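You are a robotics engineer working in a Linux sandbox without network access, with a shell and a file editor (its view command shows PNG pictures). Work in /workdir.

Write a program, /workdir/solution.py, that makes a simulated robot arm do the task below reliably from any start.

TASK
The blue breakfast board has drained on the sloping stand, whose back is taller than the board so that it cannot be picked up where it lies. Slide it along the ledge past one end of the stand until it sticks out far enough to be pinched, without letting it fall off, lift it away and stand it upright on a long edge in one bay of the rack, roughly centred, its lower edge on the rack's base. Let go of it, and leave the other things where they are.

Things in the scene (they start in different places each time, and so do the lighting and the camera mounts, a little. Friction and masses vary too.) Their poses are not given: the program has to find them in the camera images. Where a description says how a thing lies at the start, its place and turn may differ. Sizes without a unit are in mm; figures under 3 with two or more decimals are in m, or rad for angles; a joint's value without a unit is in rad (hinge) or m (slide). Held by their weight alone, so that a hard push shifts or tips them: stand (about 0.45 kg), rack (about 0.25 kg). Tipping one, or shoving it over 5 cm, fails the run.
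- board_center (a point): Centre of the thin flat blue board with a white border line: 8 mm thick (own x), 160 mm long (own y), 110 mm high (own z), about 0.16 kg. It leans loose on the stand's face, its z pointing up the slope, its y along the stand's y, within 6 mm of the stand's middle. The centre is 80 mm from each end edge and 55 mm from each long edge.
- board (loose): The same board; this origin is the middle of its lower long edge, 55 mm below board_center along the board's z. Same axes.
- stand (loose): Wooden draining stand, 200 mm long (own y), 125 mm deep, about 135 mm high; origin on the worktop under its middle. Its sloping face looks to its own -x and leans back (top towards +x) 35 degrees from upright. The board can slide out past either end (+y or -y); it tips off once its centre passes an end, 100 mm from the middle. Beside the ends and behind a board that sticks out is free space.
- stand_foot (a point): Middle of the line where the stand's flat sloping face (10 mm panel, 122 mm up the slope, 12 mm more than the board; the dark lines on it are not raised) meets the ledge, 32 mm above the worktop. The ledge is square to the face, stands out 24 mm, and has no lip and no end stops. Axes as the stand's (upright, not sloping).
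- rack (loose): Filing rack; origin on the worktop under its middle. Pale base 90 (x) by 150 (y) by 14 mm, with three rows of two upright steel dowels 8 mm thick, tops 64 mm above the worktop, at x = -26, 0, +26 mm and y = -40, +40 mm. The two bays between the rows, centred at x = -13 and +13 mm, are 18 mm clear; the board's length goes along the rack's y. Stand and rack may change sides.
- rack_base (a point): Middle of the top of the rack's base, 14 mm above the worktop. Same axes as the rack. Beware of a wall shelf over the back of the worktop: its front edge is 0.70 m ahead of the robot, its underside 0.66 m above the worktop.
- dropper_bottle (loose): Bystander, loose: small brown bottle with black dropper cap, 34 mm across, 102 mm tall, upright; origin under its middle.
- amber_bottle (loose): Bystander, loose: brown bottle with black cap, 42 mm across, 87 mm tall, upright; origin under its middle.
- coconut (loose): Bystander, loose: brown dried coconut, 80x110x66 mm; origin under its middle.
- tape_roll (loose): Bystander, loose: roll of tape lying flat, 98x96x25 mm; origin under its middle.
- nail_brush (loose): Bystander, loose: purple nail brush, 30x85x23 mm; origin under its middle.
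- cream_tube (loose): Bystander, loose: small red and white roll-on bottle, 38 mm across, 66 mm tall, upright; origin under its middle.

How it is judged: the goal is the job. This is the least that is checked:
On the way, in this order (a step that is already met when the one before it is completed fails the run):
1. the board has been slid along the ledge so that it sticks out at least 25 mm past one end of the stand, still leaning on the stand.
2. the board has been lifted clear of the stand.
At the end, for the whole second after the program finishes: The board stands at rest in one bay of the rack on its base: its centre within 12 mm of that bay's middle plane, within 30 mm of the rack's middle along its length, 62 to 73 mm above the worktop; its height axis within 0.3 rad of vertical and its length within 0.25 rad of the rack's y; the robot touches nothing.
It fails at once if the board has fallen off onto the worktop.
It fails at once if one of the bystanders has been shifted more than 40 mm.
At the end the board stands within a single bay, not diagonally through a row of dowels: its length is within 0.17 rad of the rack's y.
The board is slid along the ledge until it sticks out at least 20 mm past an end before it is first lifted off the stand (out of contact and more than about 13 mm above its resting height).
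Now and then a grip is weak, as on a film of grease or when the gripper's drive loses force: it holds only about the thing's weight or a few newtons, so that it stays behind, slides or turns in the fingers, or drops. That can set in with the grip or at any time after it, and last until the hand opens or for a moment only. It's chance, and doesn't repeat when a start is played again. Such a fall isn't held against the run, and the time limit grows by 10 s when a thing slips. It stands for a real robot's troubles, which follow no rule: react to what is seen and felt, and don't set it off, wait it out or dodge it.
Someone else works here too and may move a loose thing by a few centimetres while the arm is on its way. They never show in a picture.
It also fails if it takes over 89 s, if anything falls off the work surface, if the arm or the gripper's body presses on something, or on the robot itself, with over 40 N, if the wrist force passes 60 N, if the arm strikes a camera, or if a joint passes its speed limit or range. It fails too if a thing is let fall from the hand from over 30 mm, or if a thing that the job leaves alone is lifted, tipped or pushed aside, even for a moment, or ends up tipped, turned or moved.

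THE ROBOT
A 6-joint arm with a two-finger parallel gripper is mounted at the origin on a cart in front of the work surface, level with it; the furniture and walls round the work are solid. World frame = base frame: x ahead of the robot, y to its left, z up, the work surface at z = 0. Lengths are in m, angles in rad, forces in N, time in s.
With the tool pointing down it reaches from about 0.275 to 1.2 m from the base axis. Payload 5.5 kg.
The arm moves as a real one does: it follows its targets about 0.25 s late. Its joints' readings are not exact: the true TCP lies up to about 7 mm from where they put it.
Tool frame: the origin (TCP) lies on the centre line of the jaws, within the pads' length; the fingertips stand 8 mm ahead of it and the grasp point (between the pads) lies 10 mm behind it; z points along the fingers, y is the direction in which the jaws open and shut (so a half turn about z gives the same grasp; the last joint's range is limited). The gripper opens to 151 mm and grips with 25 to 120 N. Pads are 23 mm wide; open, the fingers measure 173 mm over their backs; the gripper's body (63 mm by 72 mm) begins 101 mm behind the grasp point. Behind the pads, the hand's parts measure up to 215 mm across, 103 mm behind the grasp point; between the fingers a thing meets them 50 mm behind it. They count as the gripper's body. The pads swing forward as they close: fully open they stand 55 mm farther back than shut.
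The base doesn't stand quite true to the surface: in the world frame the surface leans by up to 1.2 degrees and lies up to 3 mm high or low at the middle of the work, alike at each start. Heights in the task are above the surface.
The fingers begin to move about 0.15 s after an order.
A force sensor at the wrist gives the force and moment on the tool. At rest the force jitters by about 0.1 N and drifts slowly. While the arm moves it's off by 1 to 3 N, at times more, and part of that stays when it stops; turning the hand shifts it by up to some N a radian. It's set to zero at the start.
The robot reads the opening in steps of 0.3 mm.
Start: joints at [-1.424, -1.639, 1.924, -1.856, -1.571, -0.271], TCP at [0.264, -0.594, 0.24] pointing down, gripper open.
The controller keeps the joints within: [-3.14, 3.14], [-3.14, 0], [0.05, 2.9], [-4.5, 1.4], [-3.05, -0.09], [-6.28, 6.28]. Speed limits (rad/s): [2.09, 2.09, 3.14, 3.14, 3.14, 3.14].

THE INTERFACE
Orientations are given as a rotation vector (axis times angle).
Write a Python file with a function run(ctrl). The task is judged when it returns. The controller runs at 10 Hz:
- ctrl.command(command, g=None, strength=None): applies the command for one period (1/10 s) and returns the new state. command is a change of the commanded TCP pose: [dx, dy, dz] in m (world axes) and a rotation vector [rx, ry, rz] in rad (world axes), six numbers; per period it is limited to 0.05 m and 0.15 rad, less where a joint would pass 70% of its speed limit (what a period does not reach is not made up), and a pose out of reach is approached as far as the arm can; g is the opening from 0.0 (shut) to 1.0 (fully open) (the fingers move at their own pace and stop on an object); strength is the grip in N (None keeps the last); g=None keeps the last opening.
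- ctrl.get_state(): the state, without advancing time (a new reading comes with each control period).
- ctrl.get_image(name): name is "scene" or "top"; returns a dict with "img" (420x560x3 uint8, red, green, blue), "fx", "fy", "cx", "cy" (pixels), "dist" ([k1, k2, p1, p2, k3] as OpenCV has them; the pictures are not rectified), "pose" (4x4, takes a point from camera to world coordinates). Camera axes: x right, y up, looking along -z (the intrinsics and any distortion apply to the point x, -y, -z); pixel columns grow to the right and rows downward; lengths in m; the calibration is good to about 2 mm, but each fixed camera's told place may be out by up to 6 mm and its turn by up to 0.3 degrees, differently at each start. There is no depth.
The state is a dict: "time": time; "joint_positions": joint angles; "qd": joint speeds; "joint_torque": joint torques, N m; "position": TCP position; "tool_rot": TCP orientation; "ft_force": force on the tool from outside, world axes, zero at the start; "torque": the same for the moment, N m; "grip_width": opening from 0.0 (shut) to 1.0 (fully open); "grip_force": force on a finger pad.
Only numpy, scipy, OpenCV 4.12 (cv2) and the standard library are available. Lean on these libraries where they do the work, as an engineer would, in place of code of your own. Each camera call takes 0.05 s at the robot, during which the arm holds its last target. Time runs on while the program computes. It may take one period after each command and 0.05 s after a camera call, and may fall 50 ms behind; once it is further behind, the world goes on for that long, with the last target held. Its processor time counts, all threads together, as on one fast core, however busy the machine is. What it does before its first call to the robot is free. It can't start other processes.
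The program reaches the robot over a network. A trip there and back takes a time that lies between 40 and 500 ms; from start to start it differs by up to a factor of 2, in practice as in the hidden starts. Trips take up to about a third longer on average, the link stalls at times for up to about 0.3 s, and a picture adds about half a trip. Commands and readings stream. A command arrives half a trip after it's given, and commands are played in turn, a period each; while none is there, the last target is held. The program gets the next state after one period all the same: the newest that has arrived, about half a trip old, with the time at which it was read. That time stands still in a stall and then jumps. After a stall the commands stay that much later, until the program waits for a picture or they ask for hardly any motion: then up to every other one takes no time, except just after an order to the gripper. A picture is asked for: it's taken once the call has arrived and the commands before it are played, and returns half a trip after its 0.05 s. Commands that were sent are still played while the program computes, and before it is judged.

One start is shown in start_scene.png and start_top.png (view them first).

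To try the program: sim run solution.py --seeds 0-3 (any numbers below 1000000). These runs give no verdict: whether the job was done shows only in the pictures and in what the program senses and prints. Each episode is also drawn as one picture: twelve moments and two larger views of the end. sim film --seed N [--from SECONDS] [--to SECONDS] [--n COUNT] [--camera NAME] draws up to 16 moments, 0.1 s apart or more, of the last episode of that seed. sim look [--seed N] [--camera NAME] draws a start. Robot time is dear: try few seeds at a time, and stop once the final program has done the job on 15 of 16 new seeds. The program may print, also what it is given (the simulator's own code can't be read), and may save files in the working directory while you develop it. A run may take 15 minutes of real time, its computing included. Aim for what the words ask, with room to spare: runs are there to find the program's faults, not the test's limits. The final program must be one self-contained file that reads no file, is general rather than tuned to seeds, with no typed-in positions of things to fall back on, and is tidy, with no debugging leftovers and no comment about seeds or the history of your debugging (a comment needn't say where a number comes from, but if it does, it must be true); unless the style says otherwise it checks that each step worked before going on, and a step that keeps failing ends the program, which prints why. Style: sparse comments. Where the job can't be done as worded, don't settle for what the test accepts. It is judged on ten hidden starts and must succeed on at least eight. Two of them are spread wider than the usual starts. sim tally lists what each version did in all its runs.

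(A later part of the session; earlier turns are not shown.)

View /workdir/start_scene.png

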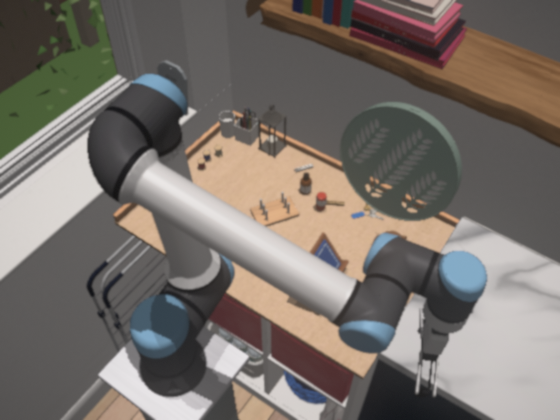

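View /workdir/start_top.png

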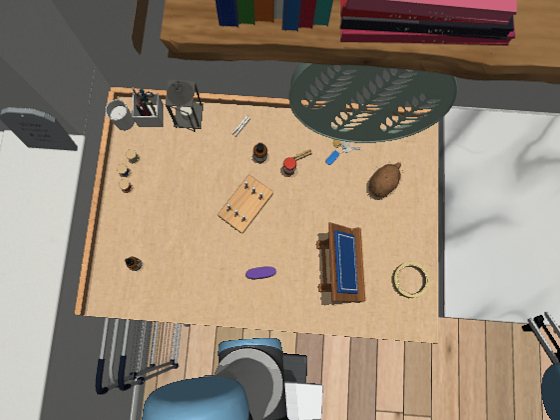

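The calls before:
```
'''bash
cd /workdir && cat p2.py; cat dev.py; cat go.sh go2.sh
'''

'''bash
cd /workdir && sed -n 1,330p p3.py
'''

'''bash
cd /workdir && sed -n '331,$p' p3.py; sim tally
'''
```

```text


# ---------------------------------------------------------------- motion

def line(q, goal, pitch=0.02):
    """Joint angles along a straight tool path, or None if the arm cannot follow it."""
    start = forward(q)
    shift, spin = goal[:3, 3] - start[:3, 3], rotvec(goal[:3, :3] @ start[:3, :3].T)
    count = int(max(np.linalg.norm(shift), 0.2 * np.linalg.norm(spin)) / pitch) + 1
    path = []
    for share in np.linspace(0, 1, count + 1)[1:]:
        q = inverse(pose(turn(share * spin) @ start[:3, :3], start[:3, 3] + share * shift), q)
        if q is None:
            return None
        path.append(q)
    return path


def lines(q, goals):
    path = [q]
    for goal in goals:
        piece = line(path[-1], goal)
        if piece is None:
            return None
        path += piece
    return path[1:]


def routes(q, goal, bow):
    """Joint paths to a pose: straight or bowed, the hand turning directly or as a swing of the joints would."""
    start, end = forward(q), inverse(goal, q)
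    if end is None:
        return
    shift, spin = goal[:3, 3] - start[:3, 3], rotvec(goal[:3, :3] @ start[:3, :3].T)
    shares = np.linspace(0, 1, int(max(np.linalg.norm(shift) / 0.025, abs(end - q).max() / 0.1)) + 3)[1:]
    turnings = [[turn(share * spin) @ start[:3, :3] for share in shares]]
    for twist in (0, -2 * np.pi * np.sign(end[5] - q[5]))[:1 + (abs(end[5] - q[5]) > 1.8)]:
        turnings.append([forward(q + share * (end + twist * np.eye(6)[5] - q))[:3, :3] for share in shares])
    for out, up in ((0, 0), (0, 0.05), (0.07, 0), (-0.07, 0), (0, -0.03), (-0.07, 0.08), (0.07, 0.05), (0, 0.11),
                    (0.15, 0), (-0.14, 0.03)):
        places = start[:3, 3] + np.outer(shares, shift) + np.outer(np.sin(np.pi * shares), (bow + out, 0, up))
        for turning in turnings:
            path = [q]
            for R, place in zip(turning, places):
                path.append(inverse(pose(R, place), path[-1]))
                if path[-1] is None or abs(path[-1] - path[-2]).max() > 0.5:
                    break
            else:
                yield path[1:]


def room(q, poses, obstacles, load=None):
    """Least clearance over some tool poses, capped where more is of no use."""
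    joints = [inverse(T, q) for T in poses]
    return -1.0 if any(j is None for j in joints) else min(AMPLE, *(clearance(j, obstacles, load) for j in joints))


class Arm:
    def __init__(self, ctrl):
        self.ctrl = ctrl
        self.state = ctrl.get_state()
        self.q = np.array(self.state["joint_positions"])
        self.target = forward(self.q)
        self.shut, self.weakest = False, 0.0

    @property
    def force(self):
        return np.array(self.state["ft_force"])

    @property
    def torque(self):
        return np.array(self.state["torque"])

    @property
    def width(self):
        return self.state["grip_width"] * STROKE

    @property
    def measured(self):
        return forward(self.state["joint_positions"])

    def step(self, q=None, **grip):
        command = np.zeros(6)
        if q is not None:
            goal = forward(q)
            command = np.append(goal[:3, 3] - self.target[:3, 3], rotvec(goal[:3, :3] @ self.target[:3, :3].T))
            self.q, self.target = q, goal
        self.state = self.ctrl.command(command, **grip)
        self.weakest = min(self.weakest, self.state["grip_force"])

    def dwell(self, periods):
        for _ in range(periods):
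            self.step()

    def settle(self):
        for _ in range(20):
            if abs(self.state["qd"]).max() < 0.012 and abs(self.state["joint_positions"] - self.q).max() < 0.002:
                return
            self.step()

    def grip(self, width, wait=True):
        self.shut = width == 0
        self.step(g=width / STROKE, strength=GRIP)
        if wait:
            start, widths = self.state["time"], {}
            while len(widths) < 30:
                self.step()
                widths[self.state["time"]] = self.width
                recent = list(widths.values())[-3:]
                gripping = self.state["grip_force"] > 0.8 * GRIP or self.state["time"] > start + 1.6
                if len(recent) == 3 and np.ptp(recent) < 0.0007 and (abs(self.width - width) < 0.002 or gripping):
                    break
            self.weakest = self.state["grip_force"]

    def timed(self, path, speed, ramp):
        path = np.array([self.q] + path)
        poses = np.array([forward(q) for q in path])
        spins = Rotation.from_matrix(poses[:, :3, :3])
        periods = 10 * np.max([np.linalg.norm(np.diff(poses[:, :3, 3], axis=0), axis=1) / speed,
                               (spins[1:] * spins[:-1].inv()).magnitude() / min(1.2, 0.15 + 4 * speed),
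                               (abs(np.diff(path, axis=0)) / (0.55 * Q_SPEED)).max(1)], axis=0)
        clock = np.append(0, np.cumsum(periods + 1e-6))
        count = int(np.ceil(clock[-1]))
        ticks = np.arange(2 - ramp, count + ramp) * clock[-1] / count
        return np.array([np.convolve(np.interp(ticks, clock, joint), np.ones(ramp) / ramp, "valid")
                         for joint in path.T]).T

    def follow(self, path, speed, ramp, until=None):
        """Runs along joint angles; True if `until` stopped it. Backs off and fails on a bump."""
        if path is None:
            raise Failure("a pose is out of the arm's reach")
        limit, passed = max(BUMP, np.linalg.norm(self.force) + 8), [self.q]
        for q in self.timed(path, speed, ramp):
            self.step(q)
            passed.append(q)
            if np.linalg.norm(self.force) > limit:
                self.recoil(passed[-16:][::-1])
                raise Failure("the hand bumped into something")
            if until and until():
                return True
        return False

    def recoil(self, path):
        for q in self.timed(path, 0.3, 1):
            self.step(q)
        self.dwell(6)

    def move(self, *goals, speed=0.15, ramp=3, until=None):
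        return self.follow(lines(self.q, goals), speed, ramp, until)

    def shift(self, offset, **how):
        return self.move(shifted(self.target, offset), **how)

    def pressing(self, direction, force):
        """A test for the force along a direction rising by so much from now."""
        rest = self.force
        return lambda: (self.force - rest) @ direction > force

    def travel(self, goal, obstacles, load=None, speed=0.4):
        """Goes to a pose by the first route that keeps well clear, or else by the clearest."""
        first, last = (room(self.q, [T], obstacles, load) - 0.005 for T in (self.target, goal))
        tried = []
        # A carried board is kept over the middle of the worktop, in case it drops.
        middle = MID_WORKTOP[0] if load is None else ((self.target + goal) @ load)[0, 3] / 2
        bow = np.clip(MID_WORKTOP[0] - middle, 0, 0.25 * np.linalg.norm((goal - self.target)[:3, 3]))
        for path in routes(self.q, goal, bow):
            shares = np.linspace(0, 1, len(path) + 1)[1:]
            wanted = np.minimum(0.02, np.minimum(first + 0.1 * shares, last + 0.1 * (1 - shares)))
            tried.append((min(clearance(q, obstacles, load) - w for q, w in zip(path[::2], wanted[::2])), path))
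            if tried[-1][0] >= 0:
                break
        spare, path = max(tried, key=lambda route: route[0], default=(-1, None))
        log('   route', len(tried), first, last, spare) if spare < 0 or len(tried) > 1 else None
        if spare < -0.03:
            raise Failure("no clear route for the arm")
        self.follow(path, speed, 5)

    def nearest(self, T):
        """Of the two equal grasps, the one that needs less turning of the wrist."""
        other = T @ pose(turn(np.pi * Z))
        joints = [inverse(option, self.q) for option in (T, other)]
        if joints[0] is None or joints[1] is None:
            return T
        turns = [abs(q[5] - self.q[5]) + 2 * (abs(q[5]) > 3.2) for q in joints]
        return T if turns[0] <= turns[1] else other

    def look(self, wait=2):
        self.dwell(wait)
        shot = self.ctrl.get_image("top")
        self.state = self.ctrl.get_state()
        return View(shot, self.state["joint_positions"])

import pickle, time, os, traceback
np.set_printoptions(precision=4,suppress=True,linewidth=200)
class Log:
    def __init__(s,c): s.c=c; s.rows=[]; s.shots=[]; s.t0=None; s.phase=0
    def get_state(s): return s.c.get_state()
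    def command(s,*a,**k):
        st=s.c.get_state(); t=st['time']
        if INJ and s.t0 is None and st['grip_force']>30 and 0.003<st['grip_width']*STROKE<0.012: s.t0=t
        if INJ and s.t0 is not None and s.phase<2:
            mode,dt,dur,w=INJ
            if mode=='sweep':
                i=int((t-s.t0)/.8); k=dict(g=(6.4+.2*i)/151); a=(np.zeros(6),)
                while i<11:
                    for _ in range(8): st=s.c.command(np.zeros(6),g=(6.4+.2*i)/151)
                    print(round(6.4+.2*i,1),st['grip_width']*151,st['grip_force']); i+=1
                raise SystemExit
            if s.phase==0 and t>=s.t0+dt: s.phase=1; k=dict(g=w/151); print(f'{t:.1f} INJECT')
            elif s.phase==1 and k.get('g'): s.phase=2
            elif s.phase==1 and (t>s.t0+dt+dur or (mode=='weak' and st['grip_force']==0 and t>s.t0+dt+1)): s.phase=2; k=dict(g=0.); print(f'{t:.1f} END INJECT')
        st=s.c.command(*a,**k); s.rows.append((st,a[0],k)); return st
    def get_image(s,n):
        d=s.c.get_image(n); st=s.c.get_state(); s.shots.append((st['time'],n,d,st['joint_positions'])); return d
def log(*a):
    print(f"{LOG.c.get_state()['time']:.1f}",*[round(float(x),4) if isinstance(x,(float,np.floating)) else x for x in a])
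def run(ctrl):
    global LOG
    LOG=Log(ctrl)
    try: main(LOG)
    except Failure as e: log('FAIL',e)
    finally: pickle.dump((LOG.rows,LOG.shots),open('/workdir/d/last.pkl','wb'))
INJ=eval(open('/workdir/inj.txt').read())
cd /workdir; cat p1.py p2.py p3.py dev.py > x.py
for s in "$@"; do sim run x.py --seeds $s; mv d/last.pkl d/r$s.pkl; done
bash /workdir/go.sh "$@" | grep -v -E '^ +[0-9.]+ (stand|ends|survey on|views|lean| +route)|drawn|1 run|printed' | sed 's/peaks (.*limit)://'
```

```text


# ---------------------------------------------------------------- the job

OVERHANG, ENOUGH_OVERHANG = 0.053, 0.044
PINCH_BEYOND_STAND, PINCH_DEPTH, PINCH_OPENING = 0.030, 0.032, 0.040
LIGHT_HOLD = 2 * HALF[0] - 0.0001
SPAN, SPAN_OPENING = 2 * HALF[2] - 0.002, 0.130
PUSH_LEVEL, FACE_GAP = 0.038, 0.003
CLEAR_OF_STAND, CARRY_HEIGHT = 0.165, 0.235
LANDING_TILT, RELEASE_TILT = 0.09, 0.025
AMPLE, GRIP, BUMP = 0.03, 40, 16
TRIES, ROUNDS = 4, 12

BOARD_GRID = np.array([(0, y, z) for y in np.linspace(-0.072, 0.072, 8) for z in np.linspace(-0.047, 0.047, 5)])
BOARD_CORNERS = box_corners(-HALF, HALF)
STAND_GRID = np.array([(x, y, z) for x, z in ((-0.015, 0), (0, 0.04), (0, 0.08), (0, 0.115), (0.06, 0.06))
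                       for y in np.linspace(-0.09, 0.09, 10)])
SPREAD_FINGERS = np.array([(0, side * y, z, r) for side in (-1, 1)
                           for y, z, r in ((0.068, -0.025, 0.014), (0.072, -0.06, 0.024), (0.078, -0.1, 0.03))])


def tool_axes(z, y):
    return np.c_[np.cross(y, z), y, z]


def pusher(dip, point):
    """Shut hand in the face's frame, pointing `dip` below its normal, with its leading edge at `point`."""
    R = tool_axes(np.array([np.cos(dip), 0, -np.sin(dip)]), np.array([np.sin(dip), 0, np.cos(dip)]))
    return pose(R, point - R @ (0, TIP[1], TIP[2]))


def pinch_point(end, overhang):
    inset = np.clip(overhang - PINCH_BEYOND_STAND, 0.013, 0.032)
    return np.array([0, end * (HALF[1] - inset), HALF[2] - PINCH_DEPTH])


def pincher(point, lean):
    """Hand in the board's frame, pinching it at `point` and leaning out over the nearer end."""
    z = np.array([0, -np.sign(point[1]) * np.sin(lean), -np.cos(lean)])
    return pose(tool_axes(z, X), point + 0.010 * z)


def setback(width):
    return FINGER_ARM - np.sqrt(FINGER_ARM ** 2 - (width / 2) ** 2)


def spanner(end):
    """Hand in the board's frame, gripping both long edges near an end, its tips 2 mm short of the back."""
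    return pose(tool_axes(X, Z), (HALF[0] - 0.002 - 0.008 + setback(SPAN), end * (HALF[1] - 0.02), 0))


def backed_off(T, distance):
    return shifted(T, -distance * T[:3, 2])


def raised(T, level):
    return shifted(T, max(0, level - height(T[:3, 3])) * UP)


def best(options):
    return max(options, key=lambda option: option[0])


class Job:
    def __init__(self, ctrl):
        self.arm = Arm(ctrl)
        self.home = self.arm.target
        self.offset = np.zeros(3)  # from where the camera sees a thing to where the arm finds it
        self.touched = False
        self.face = self.rack = self.bay = None
        self.slid, self.end, self.turned = 0.0, 1, False
        self.bystanders = np.zeros((0, 4))

    @property
    def obstacles(self):
        return np.vstack([self.bystanders, as_balls(self.rack, DOWELS + 0.055 * Z)])

    @property
    def overhang(self):
        return self.end * self.slid + HALF[1] - STAND_END

    def reach(self, T):
        return shifted(T, self.offset)

    def room(self, poses, obstacles=None, load=None):
        return room(self.arm.q, poses, self.obstacles if obstacles is None else obstacles, load)

    def travel(self, goal, load=None, speed=0.4):
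        self.arm.travel(goal, np.vstack([self.obstacles, as_balls(self.face, STAND_GRID)]), load, speed)

    def visible(self, hand, points):
        q = inverse(hand, self.arm.q)
        return 0.0 if q is None else 1 - hidden(points, self.eye, np.vstack(balls(q))).mean()

    def dowels_visible(self, hand):
        q = inverse(hand, self.arm.q)
        return 0 if q is None else dowels_in_sight(self.eye, np.vstack(balls(q)), self.rack, hand @ self.held).sum()

    def holding(self):
        return self.arm.shut and 0.003 < self.arm.width < 0.013

    # ---- finding out how things stand

    def identify(self, view):
        """The board's situation and pose in a picture, or None."""
        board = None if self.bay is None else find_upright(view, self.bay)
        if board is None or not rack_unmoved(view, self.rack, board):
            rack = find_rack(view, self.rack)
            self.rack = self.rack if rack is None else rack
        if self.rack is None:
            raise Failure("cannot find the rack")
        if board is not None:
            return "upright", board
        found = find_on_stand(view, self.face, self.slid)
        if found:
            self.face, self.slid = found
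            return "on the stand", seated(*found)
        board = None if self.face is None else find_resting(view, FLAT)
        return None if board is None else ("flat", board)

    def survey(self):
        arm = self.arm
        view = arm.look(0 if self.rack is None else 2)
        self.eye = view.eye
        found = self.identify(view)
        if found is None and self.face is not None:
            arm.move(raised(arm.target, CLEAR_OF_STAND), speed=0.25)
            self.travel(arm.nearest(self.home))
            view = arm.look()
            found = self.identify(view)
        if found is None:
            raise Failure("cannot find the board anywhere it could be taken from")
        situation, self.board = found
        self.update_bystanders(view, self.board)
        self.view = view
        log('survey', situation, self.board[:3, 3], getattr(find_upright, 'info', None), find_resting.info)
        return situation

    def update_bystanders(self, view, board):
        unseen = self.bystanders[view.hidden(self.bystanders[:, :3])]
        self.bystanders = np.vstack([find_bystanders(view, self.face, board, self.rack), unseen])

    def update_stand(self, view):
        """Finds the board on the stand again; returns how far it has moved."""
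        found = find_on_stand(view, self.face, self.slid)
        if found is None:
            raise Failure("cannot see the board on the stand")
        before = apply(seated(self.face, self.slid), BOARD_CORNERS)
        self.face, self.slid = found
        moved = np.linalg.norm(apply(seated(*found), BOARD_CORNERS) - before, axis=1).max()
        log('stand', moved, self.slid, np.array(find_on_stand.info))
        return moved

    def misplacement(self):
        """What is wrong with an upright board, if anything."""
        T = inv(self.rack) @ self.board
        across, along, _ = apply(T, -0.02 * Z)
        log('final', across, along, T[0, 1], T[0, 2])
        if abs(abs(across) - BAY) > 0.009 or abs(T[0, 1]) > 0.14 or abs(T[0, 2]) > 0.3:
            return "the board is not in a bay"
        return "the board is off centre" if abs(along) > 0.024 else None

    def step_aside(self, points):
        """Lifts the empty hand and takes it to where the camera sees these points."""
        arm = self.arm
        arm.move(raised(arm.target, CLEAR_OF_STAND), speed=0.25)
        options = []
        for x, y in itertools.product((0, -0.1), (0, -0.1, 0.1, -0.18, 0.18, -0.28, 0.28)):
            hand = shifted(arm.target, (x, y, 0))
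            options.append((self.visible(hand, points) + 20 * self.room([hand]) - 0.3 * np.hypot(x, y), hand))
        self.travel(best(options)[1])

    # ---- sliding the board along the stand

    def plan_pinch(self, board, point):
        """(merit, lean) of the best way to pinch a board."""
        options = []
        for lean in (0.0, 0.25, 0.5, 0.75, 1.0):
            hand = self.reach(board @ pincher(point, lean))
            above = backed_off(hand, 0.06)
            free = self.room([hand, raised(above, CLEAR_OF_STAND), shifted(hand, 0.12 * UP)], self.bystanders)
            placed = [self.reach(self.rack @ pose(turn(flip * Z), (0, 0, RACK_BASE + HALF[2])) @ pincher(point, lean + 0.1))
                      for flip in (0, np.pi)]
            free += max(self.room([backed_off(T, 0.07)], self.bystanders) for T in placed)
            options.append((free + 0.012 * self.visible(above, apply(board, BOARD_GRID)) - 0.015 * lean, lean))
        return best(options)

    def watch_pose(self, dip):
        return raised(self.reach(self.face @ pusher(dip, (-0.045, 0, 0.06))), CLEAR_OF_STAND)

    def plan_push(self, end):
        """(merit, dip) of the best way to push the board towards an end."""
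        options = []
        for dip in np.radians([14, 22, 30, 40, 48]):
            start, watch = self.reach(self.face @ pusher(dip, (-0.01, -end * 0.1, PUSH_LEVEL))), self.watch_pose(dip)
            free = self.room([start, watch], self.bystanders[:0]) + 0.2 * self.room([start])
            pushing = self.reach(self.face @ pusher(dip, (0, -end * 0.03, PUSH_LEVEL)))
            seen = min(self.visible(hand, apply(seated(self.face, slid), BOARD_GRID))
                       for hand, slid in ((watch, self.slid), (pushing, end * 0.06)))
            options.append((free + 0.04 * min(seen, 0.85) - 0.01 * abs(dip - 0.5), dip))
        return best(options)

    def choose_end(self):
        if abs(self.slid) + HALF[1] - STAND_END > 0.015:
            self.end = np.sign(self.slid)
            self.dip = self.plan_push(self.end)[1]
            return
        options = []
        for end in (1, -1):
            board = seated(self.face, end * (STAND_END + OVERHANG - HALF[1]))
            free = min(gaps(as_balls(board, BOARD_GRID + 0.01 * end * Y), self.obstacles).min(), AMPLE)
            merit, dip = self.plan_push(end)
            merit += 3 * free - 0.08 * abs(board[0, 3] - MID_WORKTOP[0] + 0.04)
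            options.append((merit + self.plan_pinch(board, pinch_point(end, OVERHANG))[0], end, dip))
        _, self.end, self.dip = best(options)
        log('ends', np.array(options).ravel(), self.face[:3, 3], self.slid, self.rack[:3, 3])

    def push_pose(self, *point):
        return self.arm.nearest(self.reach(self.face @ pusher(self.dip, point)))

    def approach_stand(self):
        arm = self.arm
        arm.grip(0, wait=False)
        for _ in range(3):
            arm.move(raised(arm.target, CLEAR_OF_STAND), speed=0.25)
            self.travel(arm.nearest(self.watch_pose(self.dip)))
            view = arm.look()
            moved = self.update_stand(view)
            self.update_bystanders(view, seated(self.face, self.slid))
            self.choose_end()
            if moved < 0.008:
                arm.move(self.push_pose(-0.036, self.slid - self.end * 0.02 * (self.overhang > 0), PUSH_LEVEL), speed=0.2)
                if self.update_stand(arm.look()) < 0.008:
                    return
        raise Failure("the stand does not keep still")

    def touch_board(self):
        """Measures the offset: across by a level touch, at which the stand gives way, and along by sight."""
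        arm = self.arm
        normal, along = self.face[:3, 0], self.face[:3, 1]
        inward = np.cross(along, UP)
        contact = self.push_pose(-2 * HALF[0], self.slid / 2, PUSH_LEVEL + 0.008)
        arm.move(shifted(contact, -0.016 * inward), speed=0.08)
        arm.settle()
        rest = arm.torque
        if not arm.move(shifted(contact, 0.02 * inward), speed=0.007, ramp=1,
                        until=lambda: np.linalg.norm(arm.torque - rest) > 0.17 or arm.state["grip_force"] > 0.3):
            raise Failure("the fingers did not meet the board")
        met = arm.measured
        arm.recoil(line(arm.q, shifted(met, -0.008 * normal)))
        self.offset += inward * ((met - contact)[:3, 3] @ normal / (inward @ normal) - 0.0005)
        view = arm.look(0)
        if self.update_stand(view) > 0.012:
            raise Failure("the stand moved as it was touched")
        hand = shifted(view.hand, -self.offset)
        hand = hand if hand[:3, 1] @ self.face[:3, 2] > 0 else hand @ pose(turn(np.pi * Z))
        seen = find_fingertip(view, hand)
        if seen is not None:
            self.offset -= seen * hand[:3, 0]
        self.touched = True
        log('offset', self.offset, seen, find_fingertip.info)

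    def beside_board(self, slid, gap=0.0):
        """Hand pose with the fingertips `gap` behind the trailing end of a board slid so far."""
        return self.push_pose(-FACE_GAP, slid - self.end * (HALF[1] + TIP[0] + gap), PUSH_LEVEL)

    def get_behind_board(self):
        """Comes in level, so that a miss only nudges the stand, and then tries again further out."""
        arm = self.arm
        inward, rest = np.cross(self.face[:3, 1], UP), arm.torque

        def touching():
            return np.linalg.norm(arm.torque - rest) > 0.27

        roomy = self.room([self.beside_board(self.slid, 0.016)], self.bystanders) > 0.005
        for gap in np.array([0, 0.008, 0.016]) + (0.016 if roomy else 0.006):
            behind = self.beside_board(self.slid, gap)
            arm.move(shifted(behind, -0.016 * inward + 0.002 * UP), speed=0.12)
            arm.dwell(3)
            if not arm.move(behind, speed=0.025, ramp=2, until=touching):
                arm.settle()
            if not touching():
                return
            log('missed', gap)
            arm.recoil(line(arm.q, shifted(behind, -0.018 * inward)))
            self.update_stand(arm.look(0))
        raise Failure("the fingers cannot get behind the board")

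    def slide(self):
        """Pushes in stages; where the board then lies gives the offset along the ledge."""
        arm, end = self.arm, self.end
        self.get_behind_board()
        for overhang in (OVERHANG - 0.022, OVERHANG, OVERHANG, OVERHANG):
            if self.overhang > overhang - 0.005:
                continue
            before, aim = self.slid, end * (STAND_END + overhang - HALF[1])
            arm.move(self.beside_board(aim), speed=0.045)
            expected, self.slid = seated(self.face, aim), aim
            self.update_stand(arm.look(4))
            shortfall = (expected - seated(self.face, self.slid))[:3, 3] @ expected[:3, 1]
            log('overhang', self.overhang, shortfall)
            if abs(shortfall) > 0.024 or end * (self.slid - before) < 0.001:
                break
            self.offset += shortfall * expected[:3, 1]
        normal, along = self.face[:3, 0], self.face[:3, 1]
        arm.shift(-0.008 * normal - 0.005 * end * along, speed=0.05, ramp=2)
        arm.shift(-0.025 * normal + 0.03 * UP, speed=0.2, ramp=2)
        if self.overhang < ENOUGH_OVERHANG:
            self.touched = False
            raise Failure("the board has not slid far enough")

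    # ---- taking the board

    def pinch(self, board, point, check):
        """Closes the hand on a board; `check` tells from a last picture whether it is still there."""
        arm = self.arm
        lean = self.plan_pinch(board, point)[1]
        hand = arm.nearest(self.reach(board @ pincher(point, lean)))
        self.held, self.pivot, self.turned = inv(hand) @ self.reach(board), point, False
        hand = shifted(hand, -0.001 * board[:3, 0])
        above = backed_off(hand, 0.062)
        log('lean', lean)
        arm.grip(PINCH_OPENING, wait=False)
        arm.move(raised(arm.target, CLEAR_OF_STAND), speed=0.25)
        self.travel(raised(above, CLEAR_OF_STAND))
        arm.move(above)
        view = arm.look()
        if view.hidden(apply(board, BOARD_GRID)).mean() < 0.6 and not check(view):
            raise Failure("the board moved before it was pinched")
```

```text
        arm.move(hand, speed=0.06)
        arm.dwell(4)
        empty = arm.torque
        arm.grip(0)
        if not self.holding():
            raise Failure("the board is not between the fingers")
        self.pinched_width = arm.width
        if self.grip_changed():
            arm.grip(PINCH_OPENING)
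            raise Failure("the grip was weak")
        return empty

    def slipped(self, x):
        return self.held @ pose(position=(0, x[0], x[1])) @ about(self.pivot, self.end * x[2] * X)

    def fit_held(self, views, guess=(0, 0, 0), spread=(0.002, 0.0007, 0.1), astray=0.004):
        """Fits the board's slide (2) and turn in the fingers, the offset (3), the camera's twist and,
        for all but the last view, the arm's different error (2) in another posture."""
        def placed(view):
            def place(x):
                error = self.offset + x[3:6] + (view is not views[-1]) * np.append(x[7:9], 0)
                return shifted(about(view.hand[:3, 3], x[6] * Z) @ view.hand, -error) @ self.slipped(guess + x[:3])
            return view, board_contour, place

        x, error, share = fit([placed(view) for view in views], (*spread, astray, astray, 0.0007, 0.004, 0.002, 0.002))
        x[:3] += guess
        log('  held', x, error[:3], share)
        return share, x, error

    def take_from_stand(self):
        arm = self.arm
        board = seated(self.face, self.slid)
        empty = self.pinch(board, pinch_point(self.end, self.overhang), lambda view: self.update_stand(view) < 0.004)
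        lift = board[:3, :3] @ (-0.004, 0, 0.02)
        arm.shift(lift, speed=0.06)
        view = arm.look(4)
        share, x, error = best([self.fit_held([view], (0, slide, 0), (0.002, 0.01, 0.1), 0.0015) for slide in (0, -0.015)])
        log('lifted', np.linalg.norm(arm.torque - empty), arm.width, arm.weakest)
        seen = share > 0.4 and (x[2] > 0.05 + 2 * error[2] or x[1] < -0.004 - 1.5 * error[1])
        if seen or self.grip_changed() or np.linalg.norm(arm.torque - empty) < 0.12:
            risen = np.clip(0.018 + x[1], 0, 0.018)
            arm.shift(-lift * risen / 0.02, speed=0.01, ramp=1, until=arm.pressing(UP, 9))
            arm.grip(PINCH_OPENING)
            raise Failure("the grip was weak as the board was lifted")

    def grip_changed(self):
        return self.arm.weakest < 0.5 * GRIP or abs(self.arm.width - self.pinched_width) > 0.0007

    def take_upright(self):
        board = self.board
        self.end = best([(self.plan_pinch(board, pinch_point(end, OVERHANG))[0], end) for end in (1, -1)])[1]
        self.pinch(board, pinch_point(self.end, OVERHANG), lambda view: True)

    def return_to_stand(self):
        """Grips a fallen board across its height and leans it on the stand again, sticking out."""
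        arm = self.arm
        x, _, share = fit([(self.view, lambda *args: stand_contour(*args, None), lambda x: nudged(self.face, x))],
                          (0.02, 0.02, 0.1))
        log('empty stand', x, share)
        if share > 0.3 and np.hypot(*x[:2]) + 0.1 * abs(x[2]) > 0.005:
            self.face = nudged(self.face, x)
        around = np.vstack([self.obstacles, as_balls(self.face, STAND_GRID)])
        options = []
        for end, spin in itertools.product((1, -1), (0, np.pi)):
            board, grip = self.board @ pose(turn(spin * X)), spanner(end)
            seat = seated(self.face, end * (STAND_END + OVERHANG - HALF[1]))
            down, leaning = self.reach(board @ grip), self.reach(seat @ grip)
            free = [gaps(as_balls(hand, SPREAD_FINGERS[:, :3], SPREAD_FINGERS[:, 3]), things).min()
                    for hand, things in ((down, around), (leaning, self.obstacles))]
            free += [self.room([down, raised(down, 0.16)], around), self.room([leaning, raised(leaning, 0.19)]),
                     gaps(as_balls(seat, BOARD_GRID), self.obstacles).min(),
                     self.plan_pinch(seat, pinch_point(end, OVERHANG))[0]]
            twist = np.linalg.norm(rotvec(leaning[:3, :3] @ down[:3, :3].T))
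            options.append((min(*free, 0.02) + 0.1 * np.minimum(free, AMPLE).sum() - 0.002 * twist, min(free), end, board, seat))
        log('flat options', np.array([o[:3] for o in options]).ravel())
        _, free, self.end, board, seat = best(options)
        if free < -0.015:
            raise Failure("there is no room to grip the fallen board")
        hand = arm.nearest(self.reach(board @ spanner(self.end)))
        hand = shifted(hand, -height(self.offset + WORKTOP[:3, 3]) * UP)
        held = inv(hand) @ shifted(board, (hand - board @ spanner(self.end))[:3, 3])
        arm.grip(SPAN_OPENING, wait=False)
        arm.move(raised(arm.target, CLEAR_OF_STAND), speed=0.25)
        self.travel(raised(hand, 0.14))
        arm.move(raised(hand, 0.03), speed=0.2)
        # The hand rises as the fingers close, so that their tips skim level over the worktop.
        widths = np.linspace(SPAN_OPENING, SPAN, 10)
        skim = [backed_off(hand, setback(SPAN) - setback(width) + 0.0005 * (width > SPAN)) for width in widths]
        arm.move(skim[0], speed=0.05)
        arm.dwell(5)
        for goal, width in zip(skim[1:], widths):
            arm.step(inverse(goal, arm.q), g=width / STROKE)
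        arm.step(g=widths[-1] / STROKE)
        arm.dwell(2)
        arm.grip(0)
        log('spanned', arm.width, arm.force)
        if abs(arm.width - SPAN) > 0.008:
            raise Failure("the fallen board is not between the fingers")

        def leaning(out, up):
            return self.reach(seat @ pose(position=(-out, 0, up))) @ inv(held)

        arm.move(raised(hand, 0.16), speed=0.2)
        self.travel(raised(leaning(0.035, 0.025), 0.21), held, 0.3)
        if arm.width > 0.1:
            arm.move(leaning(0.035, 0.025), speed=0.2)
            arm.move(leaning(0.012, 0.008), speed=0.06)
            arm.move(leaning(0.003, 0.003), speed=0.015, ramp=2)
            arm.dwell(3)
        arm.grip(SPAN_OPENING)
        arm.move(backed_off(arm.target, 0.04), speed=0.12)
        arm.move(raised(arm.target, CLEAR_OF_STAND), speed=0.25)
        self.slid = self.end * (STAND_END + OVERHANG - HALF[1])

    # ---- standing it in the rack

    def in_bay(self, bay, flip, tilt=0.0, lift=0.0):
        """Board pose in the rack, tipped up about the lower corner away from the hand."""
        corner = np.array([0, -self.end * HALF[1], -HALF[2]])
        inset = 0.009 * self.end * self.turned  # keeps the corner of a steep board on the base
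        return (self.rack @ pose(turn(flip * Z), (bay, 0, RACK_BASE + HALF[2] + lift)) @ pose(position=inset * Y)
                @ about(corner, self.end * tilt * X))

    def hand_for(self, board):
        return self.reach(board) @ inv(self.held)

    def pivoted(self, bay, flip, start, tilt):
        """Hand pose once the board, landed at tilt `start`, has given in the fingers down to `tilt`."""
        before, after = (self.in_bay(bay, flip, angle) for angle in (start, tilt))
        return shifted(self.hand_for(before), apply(after, self.pivot) - apply(before, self.pivot))

    def tilt(self):
        up = (self.arm.target @ self.held)[:3, :3].T @ UP
        return np.arctan2(self.end * up[1], up[2])

    def carrying(self, hand):
        """Lifts a hand pose until the board clears the stand, and would clear the rack if it dangled."""
        hand = raised(hand, CARRY_HEIGHT)
        bottom = height(apply(hand @ self.held, BOARD_CORNERS)).min()
        return shifted(hand, max(0, (0.11 if self.turned else 0.15) - bottom) * UP)

    def plan_entry(self, flip):
        """(merit, bay, least tilt that the arm can give the board) for one way round."""
        options = []
        for bay in (-BAY, BAY):
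            for tilt in np.arange(LANDING_TILT, 1.2 if self.turned else 0.1, 0.15):
                low, high = (self.hand_for(self.in_bay(bay, flip, tilt, lift)) for lift in (0, 0.06))
                last = self.pivoted(bay, flip, tilt, RELEASE_TILT)
                free = self.room([low, high, last, raised(backed_off(last, 0.06), CLEAR_OF_STAND)], self.bystanders)
                options.append((2 * free - 0.04 * tilt + 0.001 * self.dowels_visible(high), bay, tilt))
                if free >= AMPLE:
                    break
        return best(options)

    def plan_views(self, flips):
        """The way round, and two hand poses that show the camera the held board and the rack."""
        options = []
        for flip in flips:
            board = self.in_bay(0, flip)
            spin = np.linalg.norm(rotvec(board[:3, :3] @ (self.arm.target @ self.held)[:3, :3].T))
            cost = 0.004 * spin - self.plan_entry(flip)[0]
            tilts = [self.end * self.tilt()] if self.turned else [0, -0.35, 0.35]
            for tilt, side, along in itertools.product(tilts, (0, -0.09, 0.09, -0.16, 0.16), (0, -0.08, 0.08)):
                options.append((cost + 0.008 * abs(tilt) + 0.03 * np.hypot(side, along), flip,
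                                board @ pose(turn(tilt * X), (side, along, 0))))
        chosen = (np.inf,)
        for cost, flip, board in sorted(options, key=lambda option: option[0]):
            if cost >= chosen[0]:
                break
            hand = self.carrying(self.hand_for(board))
            under = apply(hand @ self.held, BOARD_GRID)
            cost += 2 * (AMPLE - self.room([hand], load=self.held)) + 0.1 * max(0, 0.65 - self.visible(hand, under))
            cost += 0.02 * (6 - self.dowels_visible(hand))
            cost += 0.2 * max(0, 0.06 - cdist(under[:, :2], self.bystanders[:, :2]).min(initial=1))
            cost += 0.15 * np.maximum(abs(under[:, :2].mean(0) - MID_WORKTOP) - (0.08, 0.28), 0).sum()
            if cost < chosen[0]:
                chosen = cost, flip, hand
        _, flip, upright = chosen
        centre, rolls = (upright @ self.held)[:3, 3], []
        for roll in (-0.5, 0.5, -0.3, 0.3):
            hand = about(centre, roll * self.rack[:3, 1]) @ upright
            facing = abs((hand @ self.held)[:3, 0] @ (self.eye - centre))
            seen = self.visible(hand, apply(hand @ self.held, BOARD_GRID))
            rolls.append((self.room([hand], load=self.held) + 0.04 * seen * (facing + abs(roll)), hand))
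        log('views', chosen[:2], np.array([r[0] for r in rolls]))
        return flip, [best(rolls)[1], upright]

    def require_board(self):
        if not self.holding():
            raise Failure("the board slipped out of the hand")

    def inspect(self, poses):
        """Measures the board in the hand, the offset and the rack from pictures at some hand poses."""
        arm, views = self.arm, []
        for hand in poses:
            self.require_board()
            self.travel(hand, self.held, 0.35)
            views.append(arm.look(4))
        self.require_board()
        share, x, _ = self.fit_held(views)
        if share < 0.7 or abs(x[2]) > 0.1 or np.hypot(*x[7:9]) > 0.0045 or self.grip_changed():
            slides = np.arange(-0.04, 0.0151, 0.008)
            slips = np.array(list(itertools.product(slides, slides, np.arange(-0.2, 1.7, 0.1))))
            guess = slips[likeliest(views[0], [shifted(views[0].hand, -self.offset) @ self.slipped(s) for s in slips])]
            share, x, _ = best([self.fit_held(views, start, (0.012, 0.012, 0.2)) for start in (guess, x[:3])])
        if share < 0.55:
            raise Failure("cannot make out the board in the hand")
        held = self.slipped(x)
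        self.pivot = apply(inv(held) @ self.held, self.pivot)
        self.held, self.offset, self.turned = held, self.offset + x[3:6], self.turned or abs(x[2]) > 0.15
        rack = find_rack(views[-1], self.rack)
        if rack is None and not rack_unmoved(views[-1], self.rack, views[-1].hand @ self.held):
            rack = find_rack(views[0], self.rack)
            if rack is None:
                raise Failure("cannot see the rack")
        log('rack moved', None if rack is None else (rack - self.rack)[:3, 3], 'offset', self.offset)
        self.rack = self.rack if rack is None else rack

    def stand_in_rack(self):
        arm = self.arm
        levels = [raised(arm.target, level) for level in CARRY_HEIGHT - np.arange(0, 0.09, 0.02)]
        arm.move(next((T for T in levels if self.room([T], self.bystanders[:0]) > 0.005), levels[-1]), speed=0.18)
        flip, poses = self.plan_views((0.0, np.pi))
        self.inspect(poses)
        if self.turned and self.plan_entry(flip + np.pi)[0] > self.plan_entry(flip)[0] + 0.018:
            flip, poses = self.plan_views((flip + np.pi,))
            self.inspect(poses)
        _, bay, flattest = self.plan_entry(flip)
        entry = max(flattest, self.tilt()) if self.turned else flattest
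        self.bay = self.in_bay(bay, flip)
        log('entry', bay, flip, flattest, entry)

        def hand(tilt, lift):
            return self.hand_for(self.in_bay(bay, flip, tilt, lift))

        self.check_entry(hand(entry, 0.062))
        if arm.move(hand(entry, 0.011), speed=0.02, ramp=2, until=arm.pressing(UP, 4)):
            arm.recoil(line(arm.q, hand(entry, 0.075)))
            raise Failure("the board met the rack too early")
        if entry > flattest:
            arm.move(*[hand(tilt, 0.008) for tilt in np.linspace(entry, flattest, 10)], speed=0.07)
        arm.settle()
        # The far corner lands first and the board gives in the fingers, so the touch is soft.
        felt = arm.move(hand(flattest, -0.017 if self.turned else -0.013), speed=0.007, ramp=1, until=arm.pressing(UP, 2))
        error = UP * ((arm.measured - hand(flattest, -0.0013))[:3, 3] @ UP if felt else -0.004)
        log('landed', felt, error[2])
        if flattest > 0.3:
            arm.step(g=LIGHT_HOLD / STROKE)
            tilts, speed = np.linspace(flattest, RELEASE_TILT, 10), 0.04
        else:
            tilts, speed = [RELEASE_TILT], 0.012
        arm.move(*[shifted(self.pivoted(bay, flip, flattest, tilt), error) for tilt in tilts], speed=speed, ramp=2,
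                 until=None if flattest > 0.3 else arm.pressing(UP, 12))
        arm.dwell(1)
        log('down', arm.force)
        self.let_go()

    def check_entry(self, hover):
        """A last look from just above the dowels: the rack may have been moved, the board may have slipped."""
        arm, options = self.arm, []
        corners = apply(hover @ self.held, BOARD_CORNERS)
        for roll in (0, -0.2, 0.2, -0.35, 0.35, -0.5, 0.5):
            hand = about(corners[height(corners).argmin()], roll * self.rack[:3, 1]) @ hover
            seen = min(self.dowels_visible(hand), 3.5) + self.visible(hand, apply(hand @ self.held, BOARD_GRID))
            options.append((seen + 100 * min(self.room([hand], self.bystanders), 0.015) - 2.5 * abs(roll), hand))
        peek = best(options)[1]
        above = raised(shifted(peek, 0.015 * UP), CARRY_HEIGHT - 0.015)
        self.travel(above if self.room([above]) > 0.005 else shifted(peek, 0.025 * UP), self.held, 0.3)
        arm.move(peek)
        view = arm.look(4)
        self.require_board()
        board = shifted(view.hand, -self.offset) @ self.held
        sight = dowels_in_sight(view.eye, view.arm, self.rack, board).sum()
        log('check', sight, rack_unmoved(view, self.rack, board), rack_unmoved.info)
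        if sight >= 2 and not rack_unmoved(view, self.rack, board):
            raise Failure("the rack has been moved")
        if view.hidden(apply(board, BOARD_GRID)).mean() < 0.6:
            share, x, error = self.fit_held([view])
            if share < 0.3 or abs(x[2]) > 0.15 + 2 * error[2]:
                raise Failure("the board has turned in the hand")
        arm.move(hover)
        arm.dwell(3)

    def let_go(self):
        arm = self.arm
        low = height(arm.target[:3, 3]) < CLEAR_OF_STAND - 0.03
        if arm.shut and arm.width > 0.003:
            arm.grip(min(STROKE, arm.width + 0.032))
        if low:
            arm.move(backed_off(arm.target, 0.06), speed=0.12)
        if self.bay is None:
            self.step_aside(apply(seated(self.face, self.slid), BOARD_GRID))
        else:
            self.step_aside(np.vstack([apply(self.bay, BOARD_GRID), apply(self.rack, DOWELS + DOWEL_TOP * Z)]))

    def advance(self):
        """Does what the situation calls for; True once the board is seen to stand as it should."""
        if not self.holding():
            situation = self.survey()
            if situation == "flat":
                print("the board lies on the worktop; leaning it on the stand again")
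                self.return_to_stand()
                return False
            if situation == "upright":
                fault = self.misplacement()
                if fault is None:
                    return True
                print(f"{fault}; taking it again")
                self.take_upright()
            else:
                self.choose_end()
                if self.overhang < ENOUGH_OVERHANG:
                    self.approach_stand()
                    if not self.touched:
                        self.touch_board()
                    self.slide()
                self.take_from_stand()
        self.stand_in_rack()
        return False


def main(ctrl):
    job, failures, withdraw = Job(ctrl), Counter(), False
    for _ in range(ROUNDS):
        try:
            if withdraw:
                job.let_go()
            withdraw = False
            if job.advance():
                print("done: the board stands in the rack")
                return
        except Failure as failure:
            print(f"{job.arm.state['time']:.1f} s: {failure}")
            failures[str(failure)] += 1
            aloft = job.arm.shut and job.arm.width > 0.1 and height(job.arm.target[:3, 3]) > 0.02
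            if aloft or failures[str(failure)] == TRIES:
                print(f"stopped: {failure}")
                return
            withdraw = not withdraw and not job.holding() and job.face is not None
    print("stopped: the board still does not stand in the rack")
versions 1-2: 16 runs
version 3, x.py: 1 runs, on seeds 1; peak wrist force 61 N, highest fall 0 mm, largest shift of a thing to be left alone 0 mm
version 4, x.py: 3 runs, on seeds 1-2,5; peak wrist force 38 N, highest fall 0 mm, largest shift of a thing to be left alone 0 mm
version 5, x.py: 5 runs, on seeds 1-2,6,11,22; peak wrist force 8 N, highest fall 0 mm, largest shift of a thing to be left alone 0 mm
version 6, x.py: 1 runs, on seeds 1; peak wrist force 44 N, highest fall 0 mm, largest shift of a thing to be left alone 0 mm
version 7, x.py: 2 runs, on seeds 2,11; peak wrist force 65 N, highest fall 0 mm, largest shift of a thing to be left alone 0 mm
version 8, x.py: 1 runs, on seeds 1; peak wrist force 1 N, highest fall 0 mm, largest shift of a thing to be left alone 0 mm
version 9, x.py: 3 runs, on seeds 8,11,16; peak wrist force 7 N, highest fall 1 mm, largest shift of a thing to be left alone 0 mm
version 10, x.py: 5 runs, on seeds 16,20,23,35,41; peak wrist force 22 N, highest fall 0 mm, largest shift of a thing to be left alone 0 mm
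version 11, x.py: 4 runs, on seeds 20,23,35,44; peak wrist force 7 N, highest fall 0 mm, largest shift of a thing to be left alone 0 mm
version 12, x.py: 5 runs, on seeds 1,14,17,25; peak wrist force 34 N, highest fall 1019 mm, largest shift of a thing to be left alone 13 mm
version 13, x.py: 3 runs, on seeds 3-5; peak wrist force 21 N, highest fall 112 mm, largest shift of a thing to be left alone 0 mm
version 14, x.py: 1 runs, on seeds 3; peak wrist force 5 N, highest fall 0 mm, largest shift of a thing to be left alone 0 mm
The program as it stands hasn't run.
```

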